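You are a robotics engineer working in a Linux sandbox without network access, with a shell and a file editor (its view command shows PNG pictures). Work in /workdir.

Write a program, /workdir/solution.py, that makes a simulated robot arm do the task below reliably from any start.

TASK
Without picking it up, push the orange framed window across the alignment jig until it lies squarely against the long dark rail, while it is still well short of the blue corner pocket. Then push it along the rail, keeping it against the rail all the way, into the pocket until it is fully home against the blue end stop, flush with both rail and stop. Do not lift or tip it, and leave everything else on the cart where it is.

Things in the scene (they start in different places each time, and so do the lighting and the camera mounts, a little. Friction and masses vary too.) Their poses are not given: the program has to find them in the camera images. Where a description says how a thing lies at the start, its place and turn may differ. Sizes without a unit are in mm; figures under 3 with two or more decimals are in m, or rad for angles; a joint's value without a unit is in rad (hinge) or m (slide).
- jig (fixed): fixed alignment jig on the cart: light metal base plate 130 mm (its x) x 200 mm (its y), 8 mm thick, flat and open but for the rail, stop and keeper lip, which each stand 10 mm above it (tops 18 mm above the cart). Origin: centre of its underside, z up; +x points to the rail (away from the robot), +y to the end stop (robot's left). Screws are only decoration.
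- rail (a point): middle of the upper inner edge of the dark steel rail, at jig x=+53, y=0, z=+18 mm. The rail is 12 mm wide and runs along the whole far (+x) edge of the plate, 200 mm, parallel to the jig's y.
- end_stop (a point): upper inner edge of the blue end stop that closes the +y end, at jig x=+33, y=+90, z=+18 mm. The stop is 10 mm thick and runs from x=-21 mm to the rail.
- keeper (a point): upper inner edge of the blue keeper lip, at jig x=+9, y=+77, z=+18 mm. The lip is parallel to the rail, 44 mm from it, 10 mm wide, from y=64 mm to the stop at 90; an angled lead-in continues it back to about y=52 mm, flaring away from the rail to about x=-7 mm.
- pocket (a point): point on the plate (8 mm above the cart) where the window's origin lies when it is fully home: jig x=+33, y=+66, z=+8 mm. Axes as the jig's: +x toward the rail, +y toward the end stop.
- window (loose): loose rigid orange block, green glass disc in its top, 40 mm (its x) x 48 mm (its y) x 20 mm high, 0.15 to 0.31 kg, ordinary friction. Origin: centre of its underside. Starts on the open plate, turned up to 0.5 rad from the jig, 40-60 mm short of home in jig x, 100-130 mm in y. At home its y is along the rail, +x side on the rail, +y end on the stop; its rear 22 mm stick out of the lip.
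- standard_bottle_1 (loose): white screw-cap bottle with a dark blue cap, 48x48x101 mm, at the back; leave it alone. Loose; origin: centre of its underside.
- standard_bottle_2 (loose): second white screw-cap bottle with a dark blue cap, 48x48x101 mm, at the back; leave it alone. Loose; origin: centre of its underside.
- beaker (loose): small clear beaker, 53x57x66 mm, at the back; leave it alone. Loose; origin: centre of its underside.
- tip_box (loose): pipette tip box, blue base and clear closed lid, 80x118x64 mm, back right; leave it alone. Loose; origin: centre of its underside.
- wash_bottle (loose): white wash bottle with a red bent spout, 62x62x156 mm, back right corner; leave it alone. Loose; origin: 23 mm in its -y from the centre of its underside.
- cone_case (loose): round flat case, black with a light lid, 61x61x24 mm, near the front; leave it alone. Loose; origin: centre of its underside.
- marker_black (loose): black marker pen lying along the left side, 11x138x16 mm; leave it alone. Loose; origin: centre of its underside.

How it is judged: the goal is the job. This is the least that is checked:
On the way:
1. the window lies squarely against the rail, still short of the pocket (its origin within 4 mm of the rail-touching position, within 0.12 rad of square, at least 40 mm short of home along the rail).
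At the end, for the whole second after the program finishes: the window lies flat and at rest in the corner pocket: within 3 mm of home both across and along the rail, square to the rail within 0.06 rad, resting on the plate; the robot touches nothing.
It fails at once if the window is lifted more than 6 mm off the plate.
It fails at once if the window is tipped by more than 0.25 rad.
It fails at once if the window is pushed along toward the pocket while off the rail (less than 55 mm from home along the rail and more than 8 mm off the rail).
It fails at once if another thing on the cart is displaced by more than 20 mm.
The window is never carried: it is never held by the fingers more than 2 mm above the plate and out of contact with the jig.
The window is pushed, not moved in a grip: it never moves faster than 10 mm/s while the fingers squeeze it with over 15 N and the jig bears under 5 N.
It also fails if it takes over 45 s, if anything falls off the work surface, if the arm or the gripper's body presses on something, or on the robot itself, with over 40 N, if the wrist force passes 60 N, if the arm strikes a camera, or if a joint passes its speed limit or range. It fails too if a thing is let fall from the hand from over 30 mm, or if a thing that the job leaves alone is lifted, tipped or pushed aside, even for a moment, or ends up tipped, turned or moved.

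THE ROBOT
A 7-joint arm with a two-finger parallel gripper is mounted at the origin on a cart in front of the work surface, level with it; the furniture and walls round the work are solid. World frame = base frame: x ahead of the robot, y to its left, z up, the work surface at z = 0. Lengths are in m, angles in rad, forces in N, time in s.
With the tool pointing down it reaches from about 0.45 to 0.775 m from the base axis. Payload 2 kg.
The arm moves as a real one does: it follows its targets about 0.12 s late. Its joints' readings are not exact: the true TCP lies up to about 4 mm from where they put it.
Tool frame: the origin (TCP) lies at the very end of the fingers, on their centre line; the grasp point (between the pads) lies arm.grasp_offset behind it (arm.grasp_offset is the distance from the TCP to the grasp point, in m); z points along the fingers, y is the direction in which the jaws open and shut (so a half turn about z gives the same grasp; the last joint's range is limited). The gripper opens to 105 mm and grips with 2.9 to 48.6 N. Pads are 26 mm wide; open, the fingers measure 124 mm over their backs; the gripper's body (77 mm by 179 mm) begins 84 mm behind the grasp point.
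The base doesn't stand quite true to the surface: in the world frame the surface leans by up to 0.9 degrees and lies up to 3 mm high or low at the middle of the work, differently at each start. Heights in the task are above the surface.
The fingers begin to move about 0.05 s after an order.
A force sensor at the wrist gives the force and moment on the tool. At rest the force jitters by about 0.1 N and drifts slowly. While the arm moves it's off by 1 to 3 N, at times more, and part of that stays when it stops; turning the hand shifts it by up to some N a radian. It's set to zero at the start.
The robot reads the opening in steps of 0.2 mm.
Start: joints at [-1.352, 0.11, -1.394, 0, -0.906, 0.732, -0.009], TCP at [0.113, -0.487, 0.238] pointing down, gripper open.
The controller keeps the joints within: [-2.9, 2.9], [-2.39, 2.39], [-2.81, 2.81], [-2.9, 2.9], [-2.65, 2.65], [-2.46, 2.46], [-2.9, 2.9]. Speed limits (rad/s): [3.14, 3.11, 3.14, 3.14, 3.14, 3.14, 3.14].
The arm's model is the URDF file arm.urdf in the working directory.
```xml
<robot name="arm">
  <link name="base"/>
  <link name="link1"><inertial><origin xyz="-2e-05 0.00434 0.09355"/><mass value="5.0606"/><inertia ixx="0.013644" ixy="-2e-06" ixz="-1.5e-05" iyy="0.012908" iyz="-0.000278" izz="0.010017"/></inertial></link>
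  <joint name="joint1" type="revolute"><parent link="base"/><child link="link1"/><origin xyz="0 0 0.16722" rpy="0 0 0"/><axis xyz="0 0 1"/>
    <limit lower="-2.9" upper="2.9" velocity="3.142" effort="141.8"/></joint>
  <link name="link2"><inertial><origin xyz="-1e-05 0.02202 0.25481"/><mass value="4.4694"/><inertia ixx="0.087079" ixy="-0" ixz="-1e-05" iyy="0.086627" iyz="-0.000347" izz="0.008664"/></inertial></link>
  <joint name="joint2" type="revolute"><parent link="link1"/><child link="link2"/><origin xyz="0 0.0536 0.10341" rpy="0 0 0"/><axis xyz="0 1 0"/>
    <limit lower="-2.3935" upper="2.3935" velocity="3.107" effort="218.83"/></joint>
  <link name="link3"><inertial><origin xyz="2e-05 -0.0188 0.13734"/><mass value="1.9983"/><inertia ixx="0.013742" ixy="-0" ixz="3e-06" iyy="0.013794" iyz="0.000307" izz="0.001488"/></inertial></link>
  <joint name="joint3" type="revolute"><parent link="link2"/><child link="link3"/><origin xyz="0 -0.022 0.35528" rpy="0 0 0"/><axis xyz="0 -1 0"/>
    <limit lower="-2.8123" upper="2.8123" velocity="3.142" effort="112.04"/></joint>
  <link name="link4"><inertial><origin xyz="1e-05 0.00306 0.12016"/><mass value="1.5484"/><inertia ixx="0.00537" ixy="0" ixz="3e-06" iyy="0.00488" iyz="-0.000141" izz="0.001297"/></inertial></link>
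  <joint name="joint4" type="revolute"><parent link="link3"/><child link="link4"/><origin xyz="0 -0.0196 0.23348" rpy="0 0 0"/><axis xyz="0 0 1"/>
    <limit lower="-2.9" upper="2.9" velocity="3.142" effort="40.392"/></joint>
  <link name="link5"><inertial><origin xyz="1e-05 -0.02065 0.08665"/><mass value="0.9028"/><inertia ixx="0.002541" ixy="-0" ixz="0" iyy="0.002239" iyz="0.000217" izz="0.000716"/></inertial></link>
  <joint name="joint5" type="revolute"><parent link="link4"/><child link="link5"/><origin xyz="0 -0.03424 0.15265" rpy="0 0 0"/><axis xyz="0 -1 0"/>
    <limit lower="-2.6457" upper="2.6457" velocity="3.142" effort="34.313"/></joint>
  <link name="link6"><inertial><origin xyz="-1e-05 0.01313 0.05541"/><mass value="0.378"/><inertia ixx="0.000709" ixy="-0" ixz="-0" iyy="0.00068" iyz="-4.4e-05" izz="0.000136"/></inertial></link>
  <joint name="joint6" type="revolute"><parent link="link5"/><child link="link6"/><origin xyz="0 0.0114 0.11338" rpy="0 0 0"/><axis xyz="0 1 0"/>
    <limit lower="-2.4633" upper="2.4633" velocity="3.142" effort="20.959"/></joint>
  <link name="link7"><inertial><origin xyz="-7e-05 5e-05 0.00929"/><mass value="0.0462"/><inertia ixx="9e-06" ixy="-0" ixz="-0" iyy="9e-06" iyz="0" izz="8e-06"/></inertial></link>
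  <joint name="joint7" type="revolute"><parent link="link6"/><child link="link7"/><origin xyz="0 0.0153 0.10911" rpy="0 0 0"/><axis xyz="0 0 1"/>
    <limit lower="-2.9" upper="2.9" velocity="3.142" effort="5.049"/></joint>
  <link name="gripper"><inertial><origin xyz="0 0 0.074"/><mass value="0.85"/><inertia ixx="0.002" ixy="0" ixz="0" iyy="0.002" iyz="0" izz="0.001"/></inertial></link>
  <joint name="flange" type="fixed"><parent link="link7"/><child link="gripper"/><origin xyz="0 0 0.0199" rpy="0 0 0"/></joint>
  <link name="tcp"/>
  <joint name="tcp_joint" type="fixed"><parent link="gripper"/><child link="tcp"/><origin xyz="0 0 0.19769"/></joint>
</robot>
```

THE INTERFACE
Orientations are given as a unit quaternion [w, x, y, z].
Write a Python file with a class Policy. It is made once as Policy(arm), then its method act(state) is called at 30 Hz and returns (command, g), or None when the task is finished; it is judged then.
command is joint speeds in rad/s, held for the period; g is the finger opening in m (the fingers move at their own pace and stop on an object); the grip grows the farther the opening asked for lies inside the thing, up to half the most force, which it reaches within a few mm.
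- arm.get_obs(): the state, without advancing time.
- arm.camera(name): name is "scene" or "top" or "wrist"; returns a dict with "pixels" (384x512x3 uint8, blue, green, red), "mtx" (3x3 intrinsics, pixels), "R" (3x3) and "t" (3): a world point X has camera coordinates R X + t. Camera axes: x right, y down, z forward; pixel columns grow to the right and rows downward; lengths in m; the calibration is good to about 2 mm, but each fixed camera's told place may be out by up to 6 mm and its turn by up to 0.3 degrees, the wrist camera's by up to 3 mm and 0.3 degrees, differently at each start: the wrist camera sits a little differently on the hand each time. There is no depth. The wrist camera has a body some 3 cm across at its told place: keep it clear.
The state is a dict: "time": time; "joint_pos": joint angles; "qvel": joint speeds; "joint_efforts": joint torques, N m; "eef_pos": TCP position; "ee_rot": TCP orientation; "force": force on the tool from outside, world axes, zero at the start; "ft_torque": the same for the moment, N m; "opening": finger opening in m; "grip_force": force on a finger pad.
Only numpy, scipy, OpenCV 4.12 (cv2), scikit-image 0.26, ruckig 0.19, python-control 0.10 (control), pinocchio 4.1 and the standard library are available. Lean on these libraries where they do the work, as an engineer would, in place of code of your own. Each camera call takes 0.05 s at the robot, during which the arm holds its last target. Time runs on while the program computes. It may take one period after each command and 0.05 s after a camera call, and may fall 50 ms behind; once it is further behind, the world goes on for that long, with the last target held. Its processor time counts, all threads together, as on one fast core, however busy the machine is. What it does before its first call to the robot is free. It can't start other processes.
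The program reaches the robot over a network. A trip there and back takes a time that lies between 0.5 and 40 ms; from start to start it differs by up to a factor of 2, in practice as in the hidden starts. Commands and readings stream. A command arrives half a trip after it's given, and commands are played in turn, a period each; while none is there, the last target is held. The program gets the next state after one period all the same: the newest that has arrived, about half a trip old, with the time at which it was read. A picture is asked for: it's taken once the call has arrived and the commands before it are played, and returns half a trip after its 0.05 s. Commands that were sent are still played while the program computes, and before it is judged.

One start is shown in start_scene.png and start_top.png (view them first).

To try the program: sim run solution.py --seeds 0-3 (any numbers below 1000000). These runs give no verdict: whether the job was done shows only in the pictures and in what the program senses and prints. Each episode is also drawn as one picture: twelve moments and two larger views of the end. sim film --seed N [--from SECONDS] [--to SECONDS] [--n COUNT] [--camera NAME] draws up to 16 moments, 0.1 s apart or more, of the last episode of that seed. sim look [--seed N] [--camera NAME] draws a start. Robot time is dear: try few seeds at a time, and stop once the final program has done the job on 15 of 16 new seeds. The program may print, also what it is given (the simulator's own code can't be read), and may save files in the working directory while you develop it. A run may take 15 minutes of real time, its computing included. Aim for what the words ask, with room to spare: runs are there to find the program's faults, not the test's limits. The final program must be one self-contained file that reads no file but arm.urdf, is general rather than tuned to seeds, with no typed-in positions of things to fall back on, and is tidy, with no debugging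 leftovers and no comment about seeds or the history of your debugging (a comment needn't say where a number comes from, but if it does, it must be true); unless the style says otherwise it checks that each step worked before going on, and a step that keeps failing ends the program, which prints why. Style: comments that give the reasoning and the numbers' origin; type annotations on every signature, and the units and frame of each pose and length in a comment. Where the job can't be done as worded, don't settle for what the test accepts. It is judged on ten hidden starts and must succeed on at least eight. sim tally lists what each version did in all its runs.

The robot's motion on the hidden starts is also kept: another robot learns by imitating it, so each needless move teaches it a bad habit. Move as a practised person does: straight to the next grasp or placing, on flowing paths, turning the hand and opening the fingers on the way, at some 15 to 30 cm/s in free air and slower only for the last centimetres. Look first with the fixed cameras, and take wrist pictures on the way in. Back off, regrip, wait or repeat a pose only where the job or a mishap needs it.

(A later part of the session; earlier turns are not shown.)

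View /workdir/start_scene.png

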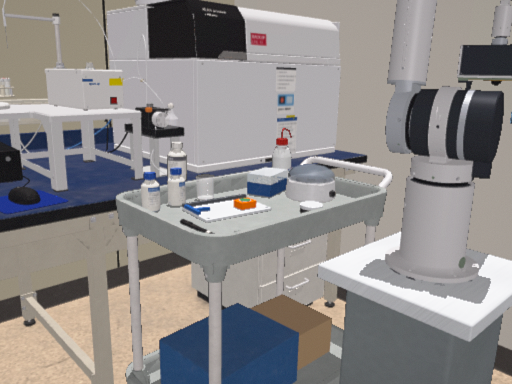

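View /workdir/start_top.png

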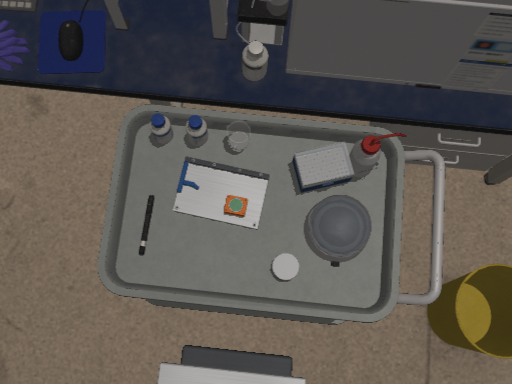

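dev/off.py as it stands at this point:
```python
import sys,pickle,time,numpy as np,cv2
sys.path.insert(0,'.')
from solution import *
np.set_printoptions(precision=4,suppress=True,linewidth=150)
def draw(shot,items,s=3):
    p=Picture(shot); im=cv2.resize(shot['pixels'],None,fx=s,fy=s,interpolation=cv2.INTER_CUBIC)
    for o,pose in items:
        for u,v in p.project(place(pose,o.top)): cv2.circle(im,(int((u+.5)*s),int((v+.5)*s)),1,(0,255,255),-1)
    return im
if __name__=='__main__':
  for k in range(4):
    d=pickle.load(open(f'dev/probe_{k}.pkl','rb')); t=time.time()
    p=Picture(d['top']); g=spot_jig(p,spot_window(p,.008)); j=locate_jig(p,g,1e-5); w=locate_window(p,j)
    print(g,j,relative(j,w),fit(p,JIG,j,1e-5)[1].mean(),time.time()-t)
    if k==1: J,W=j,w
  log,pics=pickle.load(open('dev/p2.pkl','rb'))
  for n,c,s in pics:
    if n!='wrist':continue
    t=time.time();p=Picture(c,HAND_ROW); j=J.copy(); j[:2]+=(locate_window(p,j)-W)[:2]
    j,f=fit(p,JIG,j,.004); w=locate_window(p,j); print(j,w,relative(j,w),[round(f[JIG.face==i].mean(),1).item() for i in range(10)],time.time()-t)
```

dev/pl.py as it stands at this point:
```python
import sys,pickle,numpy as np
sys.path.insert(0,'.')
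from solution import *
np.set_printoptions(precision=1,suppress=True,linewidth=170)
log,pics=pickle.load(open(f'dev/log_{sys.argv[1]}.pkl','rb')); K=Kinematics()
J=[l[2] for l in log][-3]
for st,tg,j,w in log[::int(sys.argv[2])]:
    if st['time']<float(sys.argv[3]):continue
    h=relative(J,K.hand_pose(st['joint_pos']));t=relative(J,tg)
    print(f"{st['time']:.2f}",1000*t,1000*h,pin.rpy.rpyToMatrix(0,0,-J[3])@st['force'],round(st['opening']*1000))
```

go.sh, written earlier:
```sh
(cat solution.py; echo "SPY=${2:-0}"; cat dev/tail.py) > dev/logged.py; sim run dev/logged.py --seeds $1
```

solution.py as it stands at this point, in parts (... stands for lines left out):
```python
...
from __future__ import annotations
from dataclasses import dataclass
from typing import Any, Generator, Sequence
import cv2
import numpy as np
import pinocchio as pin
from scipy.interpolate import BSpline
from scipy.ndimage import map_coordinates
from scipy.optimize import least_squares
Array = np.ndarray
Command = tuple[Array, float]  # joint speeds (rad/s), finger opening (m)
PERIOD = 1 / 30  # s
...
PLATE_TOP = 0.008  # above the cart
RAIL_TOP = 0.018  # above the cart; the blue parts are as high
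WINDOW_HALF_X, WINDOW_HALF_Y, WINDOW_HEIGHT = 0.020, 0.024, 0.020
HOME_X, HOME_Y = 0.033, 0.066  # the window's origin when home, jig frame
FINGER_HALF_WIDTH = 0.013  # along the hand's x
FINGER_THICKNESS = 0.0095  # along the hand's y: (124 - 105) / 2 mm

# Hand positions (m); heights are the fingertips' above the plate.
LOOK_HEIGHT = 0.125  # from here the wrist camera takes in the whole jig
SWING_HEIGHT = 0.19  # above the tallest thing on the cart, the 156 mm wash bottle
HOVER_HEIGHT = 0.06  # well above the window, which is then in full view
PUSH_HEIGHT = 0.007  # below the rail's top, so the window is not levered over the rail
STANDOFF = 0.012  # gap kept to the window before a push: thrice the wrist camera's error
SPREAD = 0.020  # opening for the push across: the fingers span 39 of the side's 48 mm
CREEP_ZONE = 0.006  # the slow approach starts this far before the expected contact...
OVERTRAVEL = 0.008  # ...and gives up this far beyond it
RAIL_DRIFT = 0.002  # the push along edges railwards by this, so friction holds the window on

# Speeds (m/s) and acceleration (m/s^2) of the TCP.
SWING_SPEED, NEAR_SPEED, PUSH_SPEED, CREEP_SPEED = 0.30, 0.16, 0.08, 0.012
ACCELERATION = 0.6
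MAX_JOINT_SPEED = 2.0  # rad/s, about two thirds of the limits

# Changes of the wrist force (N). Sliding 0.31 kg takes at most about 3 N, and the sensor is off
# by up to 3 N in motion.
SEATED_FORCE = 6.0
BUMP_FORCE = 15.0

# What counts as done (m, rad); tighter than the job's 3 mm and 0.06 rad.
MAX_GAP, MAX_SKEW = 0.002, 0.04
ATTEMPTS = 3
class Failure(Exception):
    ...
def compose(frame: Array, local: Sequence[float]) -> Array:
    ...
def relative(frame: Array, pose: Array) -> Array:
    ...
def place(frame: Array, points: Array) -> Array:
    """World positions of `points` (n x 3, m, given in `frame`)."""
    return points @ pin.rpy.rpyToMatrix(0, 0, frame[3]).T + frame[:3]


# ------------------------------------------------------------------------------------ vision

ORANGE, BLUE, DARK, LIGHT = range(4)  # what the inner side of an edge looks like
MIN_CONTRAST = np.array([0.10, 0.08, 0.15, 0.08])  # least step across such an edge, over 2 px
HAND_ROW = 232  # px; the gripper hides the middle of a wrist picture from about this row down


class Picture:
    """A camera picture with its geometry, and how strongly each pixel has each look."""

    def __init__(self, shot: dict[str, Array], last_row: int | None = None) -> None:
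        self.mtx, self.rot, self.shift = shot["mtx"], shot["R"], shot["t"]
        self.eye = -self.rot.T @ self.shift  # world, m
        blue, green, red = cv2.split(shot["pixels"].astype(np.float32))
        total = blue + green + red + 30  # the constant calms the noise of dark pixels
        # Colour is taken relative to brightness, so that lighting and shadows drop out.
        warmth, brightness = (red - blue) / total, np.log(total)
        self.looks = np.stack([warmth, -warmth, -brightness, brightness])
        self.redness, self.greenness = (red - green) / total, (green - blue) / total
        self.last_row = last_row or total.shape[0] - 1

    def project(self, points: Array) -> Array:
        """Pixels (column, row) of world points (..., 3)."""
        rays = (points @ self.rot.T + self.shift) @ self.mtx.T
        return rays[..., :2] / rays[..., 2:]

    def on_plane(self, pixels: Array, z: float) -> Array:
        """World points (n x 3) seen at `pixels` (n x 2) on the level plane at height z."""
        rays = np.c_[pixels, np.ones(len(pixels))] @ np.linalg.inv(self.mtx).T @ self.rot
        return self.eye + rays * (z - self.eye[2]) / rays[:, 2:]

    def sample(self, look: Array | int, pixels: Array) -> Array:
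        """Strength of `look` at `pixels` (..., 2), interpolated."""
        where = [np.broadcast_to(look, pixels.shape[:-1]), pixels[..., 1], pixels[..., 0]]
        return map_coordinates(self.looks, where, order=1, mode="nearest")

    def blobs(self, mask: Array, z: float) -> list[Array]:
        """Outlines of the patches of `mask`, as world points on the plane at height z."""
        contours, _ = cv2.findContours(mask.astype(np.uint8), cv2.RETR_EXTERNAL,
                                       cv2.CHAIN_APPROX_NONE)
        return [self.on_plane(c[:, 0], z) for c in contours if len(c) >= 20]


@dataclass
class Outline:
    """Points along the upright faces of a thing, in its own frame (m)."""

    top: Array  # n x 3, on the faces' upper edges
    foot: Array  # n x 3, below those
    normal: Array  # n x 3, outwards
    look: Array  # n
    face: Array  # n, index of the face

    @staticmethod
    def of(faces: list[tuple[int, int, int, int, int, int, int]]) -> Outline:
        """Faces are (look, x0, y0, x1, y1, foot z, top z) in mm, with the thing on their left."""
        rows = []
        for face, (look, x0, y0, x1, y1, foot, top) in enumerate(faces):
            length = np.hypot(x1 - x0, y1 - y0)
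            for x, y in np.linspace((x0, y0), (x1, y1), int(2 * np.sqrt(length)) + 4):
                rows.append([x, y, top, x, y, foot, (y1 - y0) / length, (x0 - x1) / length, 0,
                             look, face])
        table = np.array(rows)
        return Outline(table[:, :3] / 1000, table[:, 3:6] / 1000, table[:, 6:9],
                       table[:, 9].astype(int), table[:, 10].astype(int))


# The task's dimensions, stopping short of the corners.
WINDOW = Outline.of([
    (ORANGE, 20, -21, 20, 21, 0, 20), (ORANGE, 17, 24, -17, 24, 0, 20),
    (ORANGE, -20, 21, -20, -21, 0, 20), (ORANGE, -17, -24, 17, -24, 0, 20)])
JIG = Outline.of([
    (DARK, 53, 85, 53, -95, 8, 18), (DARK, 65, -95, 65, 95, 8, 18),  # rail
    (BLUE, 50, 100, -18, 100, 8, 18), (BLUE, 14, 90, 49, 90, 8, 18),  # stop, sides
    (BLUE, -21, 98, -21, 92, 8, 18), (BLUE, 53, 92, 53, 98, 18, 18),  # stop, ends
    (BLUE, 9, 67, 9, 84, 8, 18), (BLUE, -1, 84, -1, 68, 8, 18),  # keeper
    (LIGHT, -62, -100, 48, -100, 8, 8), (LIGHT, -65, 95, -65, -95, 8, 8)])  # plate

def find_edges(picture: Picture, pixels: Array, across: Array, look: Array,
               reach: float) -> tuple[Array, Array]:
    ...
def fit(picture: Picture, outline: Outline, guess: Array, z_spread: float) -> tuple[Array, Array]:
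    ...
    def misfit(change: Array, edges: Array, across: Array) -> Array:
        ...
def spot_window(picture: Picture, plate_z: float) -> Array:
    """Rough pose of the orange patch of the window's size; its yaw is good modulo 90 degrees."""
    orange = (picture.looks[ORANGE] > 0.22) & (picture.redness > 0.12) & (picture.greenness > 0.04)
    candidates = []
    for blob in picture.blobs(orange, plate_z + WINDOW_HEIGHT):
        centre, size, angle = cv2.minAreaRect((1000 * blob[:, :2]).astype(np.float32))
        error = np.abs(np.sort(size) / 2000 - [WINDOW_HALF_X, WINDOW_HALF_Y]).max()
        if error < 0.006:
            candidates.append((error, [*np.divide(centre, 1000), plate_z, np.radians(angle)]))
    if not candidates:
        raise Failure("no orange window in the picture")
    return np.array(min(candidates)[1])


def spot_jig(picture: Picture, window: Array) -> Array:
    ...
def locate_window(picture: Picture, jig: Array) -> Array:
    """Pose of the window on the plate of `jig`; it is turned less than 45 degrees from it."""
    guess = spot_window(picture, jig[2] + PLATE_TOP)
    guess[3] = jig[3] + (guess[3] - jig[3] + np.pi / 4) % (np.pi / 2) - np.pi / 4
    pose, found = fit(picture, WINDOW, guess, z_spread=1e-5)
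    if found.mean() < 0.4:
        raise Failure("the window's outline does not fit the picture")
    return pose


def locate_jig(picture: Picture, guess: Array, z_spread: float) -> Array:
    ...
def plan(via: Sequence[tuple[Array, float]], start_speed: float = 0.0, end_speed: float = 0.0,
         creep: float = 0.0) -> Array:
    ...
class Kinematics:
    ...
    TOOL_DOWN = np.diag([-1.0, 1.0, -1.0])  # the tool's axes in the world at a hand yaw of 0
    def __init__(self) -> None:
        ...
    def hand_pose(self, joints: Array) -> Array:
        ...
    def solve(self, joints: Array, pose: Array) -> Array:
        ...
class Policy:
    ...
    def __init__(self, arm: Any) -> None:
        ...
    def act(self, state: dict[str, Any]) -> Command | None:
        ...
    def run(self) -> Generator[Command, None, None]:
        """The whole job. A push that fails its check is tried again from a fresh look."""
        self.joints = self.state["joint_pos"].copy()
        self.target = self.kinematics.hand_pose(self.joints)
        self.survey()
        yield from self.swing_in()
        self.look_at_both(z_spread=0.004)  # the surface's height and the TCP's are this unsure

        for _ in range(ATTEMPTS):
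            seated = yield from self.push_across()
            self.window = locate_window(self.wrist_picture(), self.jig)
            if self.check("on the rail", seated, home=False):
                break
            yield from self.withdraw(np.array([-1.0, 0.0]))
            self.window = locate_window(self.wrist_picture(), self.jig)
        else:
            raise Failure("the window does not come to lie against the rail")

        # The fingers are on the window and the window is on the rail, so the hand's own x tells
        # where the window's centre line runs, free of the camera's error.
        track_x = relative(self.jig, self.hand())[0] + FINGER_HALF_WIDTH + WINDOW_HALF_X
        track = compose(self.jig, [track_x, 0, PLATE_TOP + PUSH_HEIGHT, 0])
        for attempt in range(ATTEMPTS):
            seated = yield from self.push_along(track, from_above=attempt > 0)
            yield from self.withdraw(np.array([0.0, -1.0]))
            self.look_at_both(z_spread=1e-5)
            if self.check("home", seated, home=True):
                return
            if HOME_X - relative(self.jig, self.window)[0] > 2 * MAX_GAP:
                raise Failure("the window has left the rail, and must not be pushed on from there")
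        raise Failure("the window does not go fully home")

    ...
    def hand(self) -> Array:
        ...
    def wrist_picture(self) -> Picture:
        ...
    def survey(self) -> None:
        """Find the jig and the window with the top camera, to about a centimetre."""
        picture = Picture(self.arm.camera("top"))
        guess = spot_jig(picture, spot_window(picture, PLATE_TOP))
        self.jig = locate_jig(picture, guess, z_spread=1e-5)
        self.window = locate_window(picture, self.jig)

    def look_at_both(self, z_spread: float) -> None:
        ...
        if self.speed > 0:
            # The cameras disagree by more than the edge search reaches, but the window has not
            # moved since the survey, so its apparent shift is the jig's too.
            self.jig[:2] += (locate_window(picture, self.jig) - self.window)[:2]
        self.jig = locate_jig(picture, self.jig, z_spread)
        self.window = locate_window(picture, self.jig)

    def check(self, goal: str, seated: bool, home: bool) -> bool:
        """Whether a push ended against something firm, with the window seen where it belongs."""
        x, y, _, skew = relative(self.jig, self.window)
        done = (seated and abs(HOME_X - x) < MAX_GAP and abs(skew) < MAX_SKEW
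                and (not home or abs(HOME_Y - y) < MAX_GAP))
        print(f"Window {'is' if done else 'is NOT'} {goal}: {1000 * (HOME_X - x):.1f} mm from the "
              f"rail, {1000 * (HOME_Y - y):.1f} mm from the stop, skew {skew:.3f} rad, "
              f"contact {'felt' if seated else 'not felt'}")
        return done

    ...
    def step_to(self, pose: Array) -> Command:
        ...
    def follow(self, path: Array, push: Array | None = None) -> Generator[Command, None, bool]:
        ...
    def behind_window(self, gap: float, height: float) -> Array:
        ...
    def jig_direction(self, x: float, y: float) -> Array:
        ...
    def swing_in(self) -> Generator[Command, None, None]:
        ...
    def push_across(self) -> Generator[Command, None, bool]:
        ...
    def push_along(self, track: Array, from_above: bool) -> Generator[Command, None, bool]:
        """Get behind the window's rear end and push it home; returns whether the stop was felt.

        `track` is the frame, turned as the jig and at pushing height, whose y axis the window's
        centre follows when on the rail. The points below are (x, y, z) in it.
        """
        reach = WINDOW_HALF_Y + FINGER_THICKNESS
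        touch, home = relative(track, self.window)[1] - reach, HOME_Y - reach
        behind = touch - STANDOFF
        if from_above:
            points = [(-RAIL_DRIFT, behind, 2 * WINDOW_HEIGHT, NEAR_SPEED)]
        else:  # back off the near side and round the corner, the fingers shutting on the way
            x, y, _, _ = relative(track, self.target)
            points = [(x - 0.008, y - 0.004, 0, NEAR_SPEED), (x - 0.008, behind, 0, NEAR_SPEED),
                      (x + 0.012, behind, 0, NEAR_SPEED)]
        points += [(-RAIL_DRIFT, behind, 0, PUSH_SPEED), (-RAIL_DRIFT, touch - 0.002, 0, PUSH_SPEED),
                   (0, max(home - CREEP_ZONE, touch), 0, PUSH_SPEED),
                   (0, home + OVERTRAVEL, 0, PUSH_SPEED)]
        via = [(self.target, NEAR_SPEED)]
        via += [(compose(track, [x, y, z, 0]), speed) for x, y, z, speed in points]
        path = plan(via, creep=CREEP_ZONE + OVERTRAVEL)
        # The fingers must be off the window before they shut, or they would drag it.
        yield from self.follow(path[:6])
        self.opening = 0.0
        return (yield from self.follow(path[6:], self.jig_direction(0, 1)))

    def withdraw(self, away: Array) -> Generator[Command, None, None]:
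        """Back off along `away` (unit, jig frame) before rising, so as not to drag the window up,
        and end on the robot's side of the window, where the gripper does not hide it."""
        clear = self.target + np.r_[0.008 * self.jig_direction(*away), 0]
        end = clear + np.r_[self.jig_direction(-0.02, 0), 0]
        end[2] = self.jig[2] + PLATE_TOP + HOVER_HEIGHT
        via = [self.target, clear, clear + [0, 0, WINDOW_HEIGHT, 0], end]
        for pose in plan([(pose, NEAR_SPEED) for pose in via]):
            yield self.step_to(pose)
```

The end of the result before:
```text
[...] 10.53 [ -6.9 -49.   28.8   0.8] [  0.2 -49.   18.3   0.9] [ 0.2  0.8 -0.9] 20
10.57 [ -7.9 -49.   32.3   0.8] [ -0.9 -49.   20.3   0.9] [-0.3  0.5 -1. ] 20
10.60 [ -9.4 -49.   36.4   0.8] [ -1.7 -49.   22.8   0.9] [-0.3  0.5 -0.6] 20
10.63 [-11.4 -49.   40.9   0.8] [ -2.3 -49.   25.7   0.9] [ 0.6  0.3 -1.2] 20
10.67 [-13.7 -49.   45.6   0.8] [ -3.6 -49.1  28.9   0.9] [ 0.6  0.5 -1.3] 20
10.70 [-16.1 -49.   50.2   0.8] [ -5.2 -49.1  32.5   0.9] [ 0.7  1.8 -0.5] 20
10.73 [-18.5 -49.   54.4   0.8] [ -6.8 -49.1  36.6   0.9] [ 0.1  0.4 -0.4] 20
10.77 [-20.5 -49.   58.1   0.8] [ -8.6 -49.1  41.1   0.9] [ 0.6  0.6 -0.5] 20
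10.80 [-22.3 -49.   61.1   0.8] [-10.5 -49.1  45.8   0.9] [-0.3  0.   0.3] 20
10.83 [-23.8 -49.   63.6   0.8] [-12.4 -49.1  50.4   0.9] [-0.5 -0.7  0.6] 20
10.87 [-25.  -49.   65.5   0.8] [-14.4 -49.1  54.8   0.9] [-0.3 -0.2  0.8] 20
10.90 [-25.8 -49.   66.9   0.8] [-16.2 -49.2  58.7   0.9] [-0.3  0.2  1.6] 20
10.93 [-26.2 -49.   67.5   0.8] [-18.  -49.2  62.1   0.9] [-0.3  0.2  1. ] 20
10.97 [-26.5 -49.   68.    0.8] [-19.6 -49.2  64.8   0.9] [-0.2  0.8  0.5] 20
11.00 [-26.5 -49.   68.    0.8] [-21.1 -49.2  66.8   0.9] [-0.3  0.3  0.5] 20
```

```bash
cd /workdir; cat > dev/sh.py <<'E'
import sys; sys.path.insert(0,'dev')
from off import *
log,pics=pickle.load(open(f'dev/log_{sys.argv[1]}.pkl','rb'))
ims=[]
for n,c,s in pics:
    if n!='wrist':continue
    i=[k for k,l in enumerate(log) if l[0]['time']==s['time']][-1]; j,w=log[i][2:]
    p=Picture(c,HAND_ROW); j2,f=fit(p,JIG,j,.003); print(s['time'],j,w,relative(j,w),j2,s['eef_pos'],-c['R'].T@c['t']-s['eef_pos'])
    ims.append(draw(c,[(JIG,j),(WINDOW,w)])[:780])
cv2.imwrite('dev/w.png',np.vstack(ims[:3]))
E
python dev/sh.py 0
```

View /workdir/dev/w.png

```text
2.75 [ 0.4434  0.0895 -0.0051  0.0717] [0.4369 0.0387 0.0029 0.1099] [-0.0102 -0.0502  0.008   0.0382] [ 0.4434  0.0895 -0.0052  0.0716] [0.4028 0.0346 0.155 ] [ 0.0806 -0.0001  0.1784]
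5.2417 [ 0.4434  0.0895 -0.0051  0.0717] [0.4777 0.0427 0.0029 0.0708] [ 0.0309 -0.0492  0.008  -0.0008] [ 0.443   0.0899 -0.0052  0.0711] [0.4485 0.0399 0.0103] [ 0.0828 -0.0005  0.1774]
6.025 [ 0.4434  0.0895 -0.0051  0.0717] [0.4793 0.0424 0.0029 0.0713] [ 0.0325 -0.0495  0.008  -0.0004] [ 0.4434  0.0903 -0.002   0.0692] [0.426  0.0381 0.0617] [ 0.0803 -0.0007  0.1785]
7.7417 [ 0.4434  0.0895 -0.0051  0.0717] [0.4777 0.0427 0.0029 0.071 ] [ 0.0309 -0.0492  0.008  -0.0007] [ 0.443   0.0898 -0.0054  0.0706] [0.4484 0.0403 0.0102] [ 0.0828 -0.0005  0.1774]
8.5333 [ 0.4434  0.0895 -0.0051  0.0717] [0.4793 0.0425 0.0029 0.0717] [ 0.0325 -0.0495  0.008   0.    ] [ 0.4434  0.0903 -0.002   0.0693] [0.4259 0.0388 0.0617] [ 0.0804 -0.0007  0.1785]
10.2167 [ 0.4434  0.0895 -0.0051  0.0717] [0.4778 0.0427 0.0029 0.0699] [ 0.031  -0.0492  0.008  -0.0017] [ 0.4432  0.0899 -0.0046  0.0719] [0.4484 0.0407 0.0102] [ 0.0826 -0.0004  0.1775]
11.0 [ 0.4434  0.0895 -0.0051  0.0717] [0.4793 0.0424 0.0029 0.0709] [ 0.0325 -0.0495  0.008  -0.0008] [ 0.4435  0.0902 -0.002   0.0694] [0.4259 0.0389 0.0617] [ 0.0804 -0.0006  0.1785]
```

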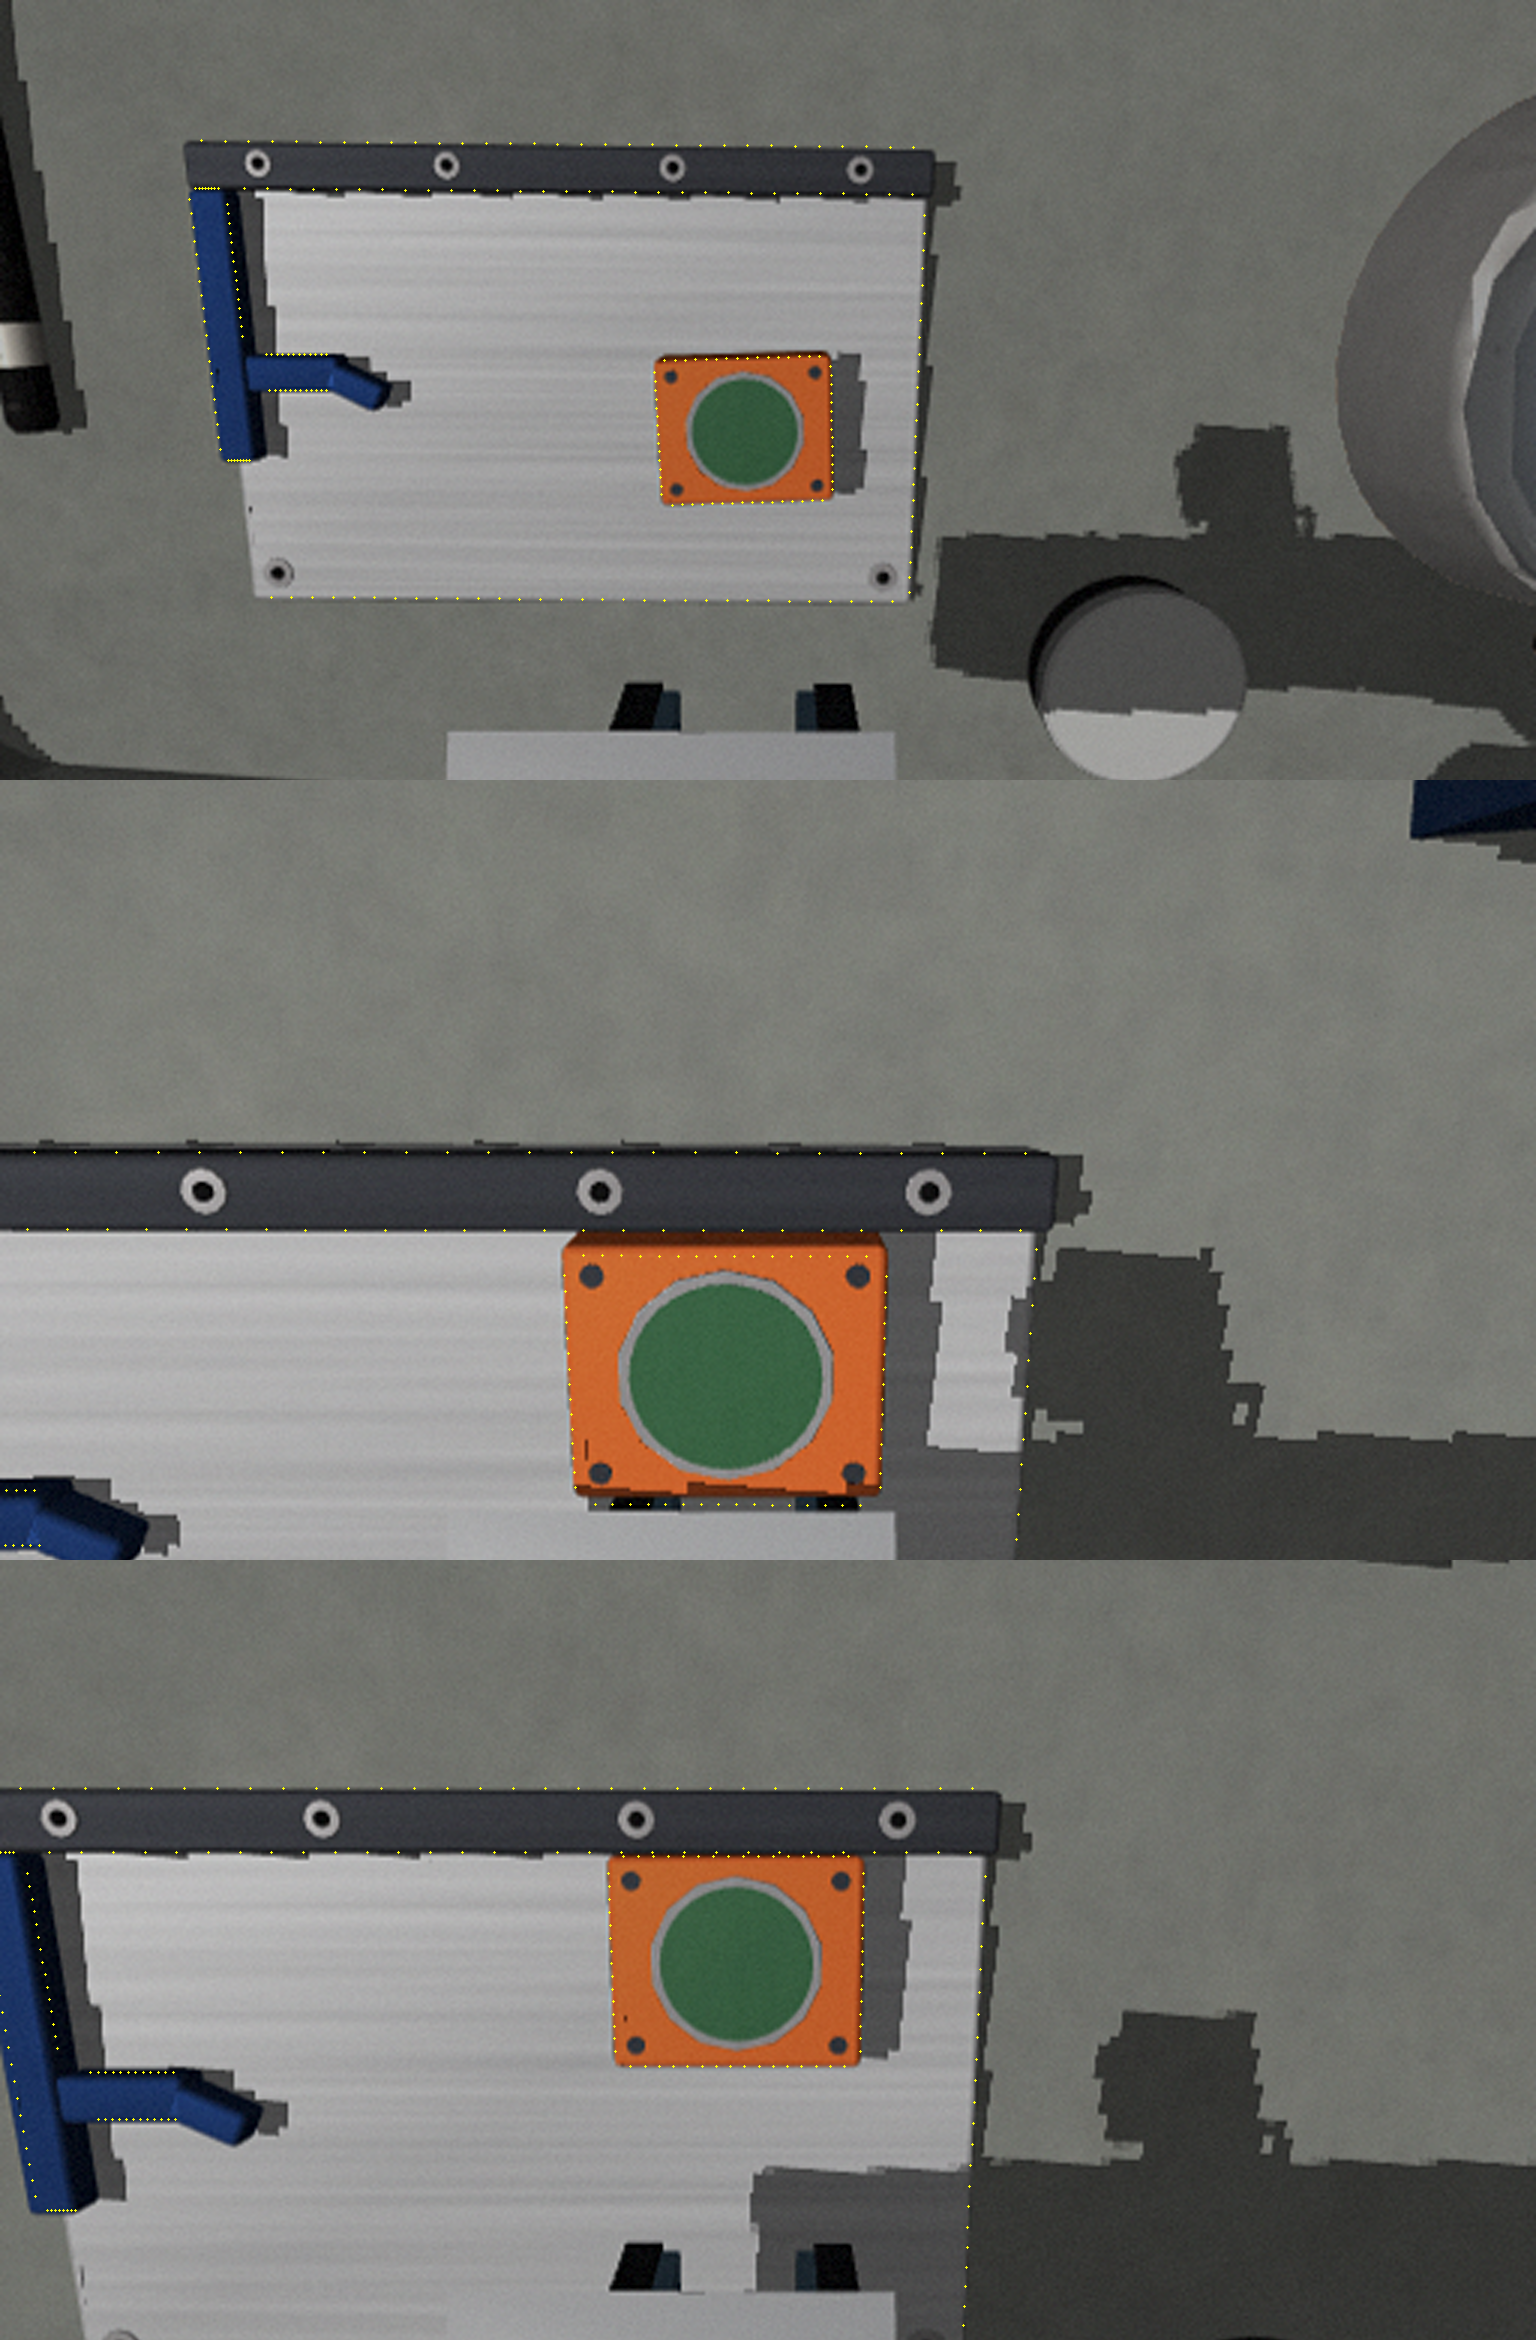

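```bash
cd /workdir; python - <<'E'
s=open('solution.py').read()
def R(a,b):
    global s
    assert s.count(a)==1,a
    s=s.replace(a,b)
R("ORANGE, BLUE, DARK, LIGHT = range(4)","ORANGE, BLUE, GREEN, DARK, LIGHT = range(5)")
R("[0.10, 0.08, 0.15, 0.08])  # least step across such an edge, over 2 px","[0.10, 0.08, 0.08, 0.15, 0.08])  # least step over 2 px of such an edge")
R("""        self.looks = np.stack([warmth, -warmth, -brightness, brightness])
        self.redness, self.greenness = (red - green) / total, (green - blue) / total
""","""        self.looks = np.stack([warmth, -warmth, (2 * green - red - blue) / total,
                               -brightness, brightness])
        # The second test leaves out yellow, the third red.
        self.orange = (warmth > 0.22) & (red - green > 0.12 * total) & (green - blue > 0.04 * total)
""")
R("""    orange = (picture.looks[ORANGE] > 0.22) & (picture.redness > 0.12) & (picture.greenness > 0.04)
""","")
R("picture.blobs(orange,","picture.blobs(picture.orange,")
R("list[tuple[int, int, int, int, int, int, int]]","list[tuple[float, ...]]")
R("int(2 * np.sqrt(length)) + 4","int(2.5 * np.sqrt(length))")
R("""# The task's dimensions, stopping short of the corners.
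WINDOW = Outline.of([
    (ORANGE, 20, -21, 20, 21, 0, 20), (ORANGE, 17, 24, -17, 24, 0, 20),
    (ORANGE, -20, 21, -20, -21, 0, 20), (ORANGE, -17, -24, 17, -24, 0, 20)])
""","""# The task's dimensions, stopping short of the corners. The window's +x face is left out, as the
# rail hides part of it; the glass disc (its radius measured in wrist pictures) stands in for it.
DISC = [(14.8 * np.cos(a), 14.8 * np.sin(a)) for a in np.linspace(0, 2 * np.pi, 17)]
WINDOW = Outline.of([
    (ORANGE, 17, 24, -17, 24, 0, 20), (ORANGE, -17, -24, 17, -24, 0, 20),
    (ORANGE, -20, 21, -20, -21, 0, 20),
    *[(GREEN, *start, *end, 20, 20) for start, end in zip(DISC, DISC[1:])]])
""")
R("if found.mean() < 0.4:","if min(found[WINDOW.look == look].mean() for look in (ORANGE, GREEN)) < 0.25:")
R("PUSH_HEIGHT = 0.007","PUSH_HEIGHT = 0.008")
R("OVERTRAVEL = 0.008","OVERTRAVEL = 0.012")
R("0.08, 0.012\n","0.08, 0.018\n")
R("MAX_JOINT_SPEED = 2.0  # rad/s, about two thirds of the limits\n","MAX_JOINT_SPEED = 2.0  # rad/s, about two thirds of the limits\nRELEASE_PERIODS = 7  # the lagging arm needs about 5 to come off a contact\n")
R("""        self.look_at_both(z_spread=0.004)  # the surface's height and the TCP's are this unsure
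""","""        self.look_closer()
""")
R("""            self.look_at_both(z_spread=1e-5)
""","""            self.locate_both(self.wrist_picture(), self.jig)
""")
a=s.index("        guess = spot_jig(picture, spot_window"); b=s.index("    def check(")
s=s[:a]+'''        self.locate_both(picture, spot_jig(picture, spot_window(picture, PLATE_TOP)))

    def look_closer(self) -> None:
        """Find both again with the wrist camera, relative to the hand and with their height."""
        picture = self.wrist_picture()
        # The cameras disagree by more than the edge search reaches, but the window has not moved
        # since the survey, so its apparent shift is the jig's too.
        shift = (locate_window(picture, self.jig) - self.window) * [1, 1, 0, 0]
        self.locate_both(picture, self.jig + shift, HEIGHT_SPREAD)

    def locate_both(self, picture: Picture, jig_guess: Array, z_spread: float = 0.0) -> None:
        """Update the poses of the jig and the window from one picture."""
        self.jig = locate_jig(picture, jig_guess, z_spread)
        self.window = locate_window(picture, self.jig)

'''+s[b:]
R("z_spread=1e-5","z_spread=0.0")
R("HAND_ROW = 232","HEIGHT_SPREAD = 0.004  # m; the surface's height and the TCP's are each about this unsure\nHAND_ROW = 232")
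R("""        # The fingers must be off the window before they shut, or they would drag it.
        yield from self.follow(path[:6])
        self.opening = 0.0
        return (yield from self.follow(path[6:], self.jig_direction(0, 1)))""","""        # Until the fingers are off the window they must not shut, or they would drag it, and the
        # falling force must not be taken for a bump.
        yield from map(self.step_to, path[:RELEASE_PERIODS])
        self.opening = 0.0
        return (yield from self.follow(path[RELEASE_PERIODS:], self.jig_direction(0, 1)))""")
R("""        for pose in plan([(pose, NEAR_SPEED) for pose in via]):
            yield self.step_to(pose)""","""        yield from map(self.step_to, plan([(pose, NEAR_SPEED) for pose in via]))""")
open('solution.py','w').write(s)
E
cat > dev/rad.py <<'E'
import sys; sys.path.insert(0,'dev')
from off import *
log,pics=pickle.load(open(f'dev/log_0.pkl','rb')); j=log[-1][2]
for n,c,s in pics[1:4]:
    p=Picture(c,HAND_ROW); w=locate_window(p,j); print(relative(j,w), fit(p,WINDOW,w,0)[1].mean())
    m=WINDOW.look==GREEN; px=p.project(place(w,WINDOW.top[m])); ac=p.project(place(w,WINDOW.top[m]+.001*WINDOW.normal[m]))-px; ac/=np.linalg.norm(ac,axis=1,keepdims=True)
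    e,ok=find_edges(p,px,ac,WINDOW.look[m],3); print(np.sum((e-px)*ac,1)[ok].mean())
E
python dev/rad.py; python dev/off.py; sh dev/go.sh 2 1;  python dev/pl.py 1 2 4.5
```

```text
[-0.0103 -0.0502  0.008   0.0384] 1.0
-0.07077302959839883
[ 0.0318 -0.0491  0.008  -0.0024] 0.8285714285714286
0.19750842938813534
[ 0.0323 -0.0495  0.008  -0.0013] 1.0
-0.03173822132720505
[0.5106 0.0816 0.     0.0067] [ 0.5147  0.0815 -0.      0.0507] [-0.0252 -0.0521  0.008  -0.1367] 1.0 0.05980992317199707
[0.4338 0.0979 0.     0.1659] [ 0.4383  0.098  -0.      0.2126] [-0.0149 -0.056   0.008   0.2151] 1.0 0.05123615264892578
[ 0.5178  0.1053  0.     -0.3282] [ 0.5205  0.1033 -0.     -0.2952] [-0.01   -0.04    0.008   0.4328] 1.0 0.060608863830566406
[0.4493 0.0933 0.     0.0245] [ 0.4532  0.0928 -0.      0.0657] [-0.0101 -0.0506  0.008   0.0351] 1.0 0.061922550201416016
[ 0.438   0.0922 -0.0031  0.2171] [0.436  0.0343 0.0049 0.4258] [-0.0144 -0.0561  0.008   0.2088] [1.0, 1.0, 1.0, 1.0, 1.0, 1.0, 1.0, 1.0, 1.0, 1.0] 0.03841972351074219
[ 0.4381  0.0923 -0.0031  0.2168] [0.4361 0.0344 0.0049 0.4262] [-0.0144 -0.0561  0.008   0.2094] [1.0, 1.0, 1.0, 1.0, 1.0, 1.0, 1.0, 1.0, 1.0, 0.9] 0.03161168098449707
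[ 0.4383  0.0924 -0.0026  0.2171] [0.4363 0.0346 0.0054 0.4261] [-0.0144 -0.056   0.008   0.209 ] [0.9, 1.0, 1.0, 0.5, 1.0, 1.0, 1.0, 1.0, 1.0, 0.6] 0.03614473342895508
[ 0.4384  0.0926 -0.0017  0.2176] [0.4365 0.0346 0.0063 0.4266] [-0.0144 -0.0562  0.008   0.209 ] [0.9, 0.9, 0.6, 1.0, 1.0, 0.2, 1.0, 1.0, 1.0, 0.4] 0.036069393157958984
[0.4381 0.0932 0.0017 0.2172] [0.4373 0.0348 0.0097 0.4532] [-0.0134 -0.0568  0.008   0.236 ] [0.9, 0.6, 0.0, 0.0, 0.0, 0.0, 1.0, 0.3, 1.0, 0.0] 0.04063892364501953
seed 2: ran (10.96 s)
  peaks (forces smoothed over 0.04 s; joint_speed as a share of its limit): {'wrist_N': 10.94, 'joint_speed': 0.23}
  printed:
    Window is on the rail: 1.2 mm from the rail, 115.0 mm from the stop, skew -0.003 rad, contact felt
    Stopped: the jig's outline does not fit the picture
    log 1
seed 2 drawn, picture: /workdir/pics/film_7_2.png
1 run
4.58 [ -4.7 -49.9  16.    0. ] [ -5.7 -51.5  16.4  -2.2] [-0.2  0.4  0.6] 20
4.65 [ -3.5 -49.9  16.    0. ] [ -4.8 -51.3  16.4  -2.6] [-0.5 -0.2  0.4] 20
4.72 [ -2.3 -49.9  16.   -0. ] [ -4.3 -50.9  16.4  -2.1] [-0.4 -0.2  0.1] 20
4.78 [ -1.2 -49.9  16.    0. ] [ -3.3 -50.5  16.5  -1.4] [-0.5  0.3 -0.5] 20
4.90 [  0.  -49.9  16.    0. ] [ -1.1 -50.1  16.6  -0.5] [-0.4  0.2 -0.4] 20
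4.97 [  1.2 -49.9  16.   -0. ] [ -0.4 -50.   16.6  -0.3] [-0.9  0.1 -0.1] 20
5.03 [  2.4 -49.9  16.   -0. ] [  0.4 -49.9  16.6  -0.2] [-1.   0.4 -0.6] 20
5.10 [  3.6 -49.9  16.    0. ] [  1.5 -49.9  16.6  -0.1] [-1.9  1.   0.2] 20
5.22 [  1.5 -49.9  16.5  -0.1] [  1.5 -49.9  16.5  -0.1] [-7.7  0.4  7.6] 20
5.34 [  0.4 -50.5  16.4  -0.1] [  1.5 -49.9  16.4  -0.1] [-7.9  0.3  7.2] 20
5.41 [ -2.3 -53.4  16.2  -0. ] [  1.5 -49.9  16.4  -0.1] [-7.8  0.4  7.2] 20
5.47 [ -4.9 -59.4  16.1  -0. ] [  1.4 -49.9  16.5   0.3] [-1.1  0.3 -0.1] 20
5.59 [ -6.3 -68.5  16.   -0. ] [ -0.2 -53.6  16.6   5.8] [-0.8  1.3  0.3] 20
5.66 [ -6.3 -79.   16.    0. ] [ -1.8 -58.1  16.7   6.4] [-0.5  1.2 -0.6] 19
5.72 [ -4.9 -87.2  16.    0. ] [ -2.8 -66.1  16.8   6.4] [0.4 0.4 0.7] 12
5.79 [ -2.1 -92.2  16.    0. ] [ -3.3 -76.3  16.9   3.6] [ 0.3  0.7 -0.4] 3
5.92 [  1.7 -94.3  16.   -0. ] [ -3.2 -90.5  16.7  -2.8] [-0.5 -1.2  0.1] 0
5.98 [  7.3 -94.5  16.   -0. ] [ -1.3 -93.2  16.8  -2.7] [-0.1  0.3 -0.1] 0
6.05 [ 15.5 -94.5  16.    0. ] [  1.5 -94.3  16.9  -1.9] [-1.2  0.5  0.8] 0
6.12 [ 23.9 -94.5  16.    0. ] [  5.9 -94.7  16.8  -1.5] [-1.1  0.5 -0.2] 0
6.23 [ 29.6 -93.5  16.    0. ] [ 20.  -96.   16.5  -1.5] [0.6 0.1 0. ] 0
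6.30 [ 32.2 -91.2  16.    0. ] [ 24.7 -96.5  16.2  -3. ] [ 0.5  0.  -0.2] 0
6.37 [ 32.5 -87.4  16.    0. ] [ 28.4 -95.9  16.1  -4.6] [-0.   1.  -0.1] 0
6.43 [ 32.6 -82.1  16.    0. ] [ 31.6 -93.5  16.2  -4.7] [ 0.6 -0.  -0.3] 0
6.55 [ 32.7 -76.8  16.    0. ] [ 32.7 -85.7  16.3  -2. ] [ 0.5  0.6 -0.3] 0
6.62 [ 32.8 -71.5  16.    0. ] [ 32.9 -81.9  16.3  -1.1] [-0.3 -0.7 -0.5] 0
6.68 [ 32.9 -66.2  16.    0. ] [ 33.  -77.4  16.3  -1.2] [-1.  -0.4 -0.7] 0
6.75 [ 32.9 -60.9  16.    0. ] [ 33.2 -72.2  16.3  -0.8] [ 0.1 -0.3  0.3] 0
6.87 [ 33.  -55.6  16.    0. ] [ 33.5 -63.   16.3   1.2] [-0.   0.3  1.1] 0
6.93 [ 33.1 -50.3  16.    0. ] [ 33.5 -59.7  16.3   0.8] [-0.7 -0.8  0.8] 0
7.00 [ 33.2 -45.   16.    0. ] [ 33.7 -55.6  16.3  -0.3] [-0.1 -1.   0.4] 0
7.07 [ 33.3 -39.7  16.    0. ] [ 33.7 -50.7  16.3  -0.5] [-0.9 -0.3  0.7] 0
7.19 [ 33.4 -34.4  16.    0. ] [ 33.8 -41.3  16.3   1.3] [0.3 0.3 0.6] 0
7.26 [ 33.5 -29.   16.    0. ] [ 33.6 -38.3  16.4   0.6] [-0.1 -1.2  1.3] 0
7.33 [ 33.6 -23.7  16.    0. ] [ 33.3 -34.5  16.4  -0.6] [-0.9 -0.8  0.6] 0
7.39 [ 33.7 -18.4  16.   -0. ] [ 33.4 -29.5  16.7  -0.7] [-0.7 -0.2 -0.8] 0
7.51 [ 33.8 -13.1  16.    0. ] [ 34.1 -20.5  17.4   1. ] [ 0.1  0.2 -0.3] 0
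7.58 [33.9 -7.8 16.   0. ] [ 34.2 -17.2  17.3   0.6] [-0.1 -1.1  1.3] 0
7.64 [34.  -2.5 16.   0. ] [ 34.3 -13.2  17.1  -0.5] [-0.4 -1.2  1.2] 0
7.71 [34.   2.8 16.  -0. ] [34.5 -8.2 16.9 -0.7] [-0.6 -1.   0.4] 0
7.83 [34.1  8.1 16.   0. ] [34.7  0.7 16.7  0.9] [-1.1 -0.4  1. ] 0
7.89 [34.2 13.4 16.   0. ] [34.7  4.1 16.6  0.5] [-0.8 -1.5  1.1] 0
7.96 [34.3 18.7 16.   0. ] [34.8  8.1 16.6 -0.5] [-0.8 -0.9  1.1] 0
8.03 [34.3 23.8 16.   0. ] [34.8 13.  16.6 -0.6] [-0.5 -0.7  1.3] 0
8.15 [34.4 26.6 16.   0. ] [34.9 22.3 16.5  1.2] [-0.2 -0.3  0.9] 0
8.22 [34.4 27.9 16.   0. ] [34.9 24.8 16.5  1.2] [-0.5 -0.6  0.7] 0
8.28 [34.4 29.1 16.   0. ] [35.  26.6 16.5  0.8] [-0.6 -0.3  0.7] 0
8.35 [34.4 30.3 16.   0. ] [34.9 28.  16.6  0.4] [-0.2 -0.3  0.7] 0
8.47 [34.4 31.5 16.   0. ] [35.  29.8 16.6 -0. ] [ 0.2 -0.8  0.8] 0
8.53 [34.4 32.7 16.   0. ] [35.  30.5 16.6 -0.3] [ 0.  -0.6  1.1] 0
8.60 [34.5 33.8 16.   0. ] [35.  31.4 16.6 -0.5] [-0.1 -0.8  0.5] 0
8.67 [34.5 35.  16.  -0. ] [35.  32.5 16.6 -0.5] [-0.1 -0.5  0.7] 0
8.78 [35.  33.  16.6  0.4] [35.  33.  16.6  0.4] [-0.3 -7.5  2.2] 0
8.85 [35.  31.7 16.7  0.4] [35.  33.  16.6  0.5] [-0.3 -7.   0.9] 0
8.92 [35.  28.4 17.8  0.4] [35.  33.  16.6  1.2] [-0.1 -6.9  0.3] 0
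8.98 [35.  25.9 21.1  0.4] [35.  32.9 16.6  4.8] [-0.6 -0.2 -0.7] 0
9.11 [35.  25.  26.8  0.4] [35.3 29.1 17.5  6.8] [-0.3  0.  -0.1] 0
9.18 [33.7 25.  33.1  0.4] [35.4 27.2 19.7  5.6] [ 0.3  0.3 -1.1] 0
9.24 [30.2 25.  41.5  0.4] [34.8 25.8 24.6  4.3] [ 0.4  0.7 -1. ] 0
9.31 [25.4 25.  50.7  0.4] [33.8 25.  31.7  3.3] [ 0.8  0.1 -0.2] 0
9.38 [21.  25.  58.3  0.4] [31.6 24.8 41.   3. ] [ 0.3 -0.   0.1] 0
9.44 [17.7 25.  63.7  0.4] [29.8 24.8 52.   2.7] [1.2 0.5 0.4] 0
9.51 [15.7 25.  66.9  0.4] [28.  24.5 61.7  1.2] [-0.5 -0.8  0.1] 0
9.57 [15.  25.  68.   0.4] [24.4 23.9 67.5 -0.3] [ 0.4 -0.6  0.1] 0
```

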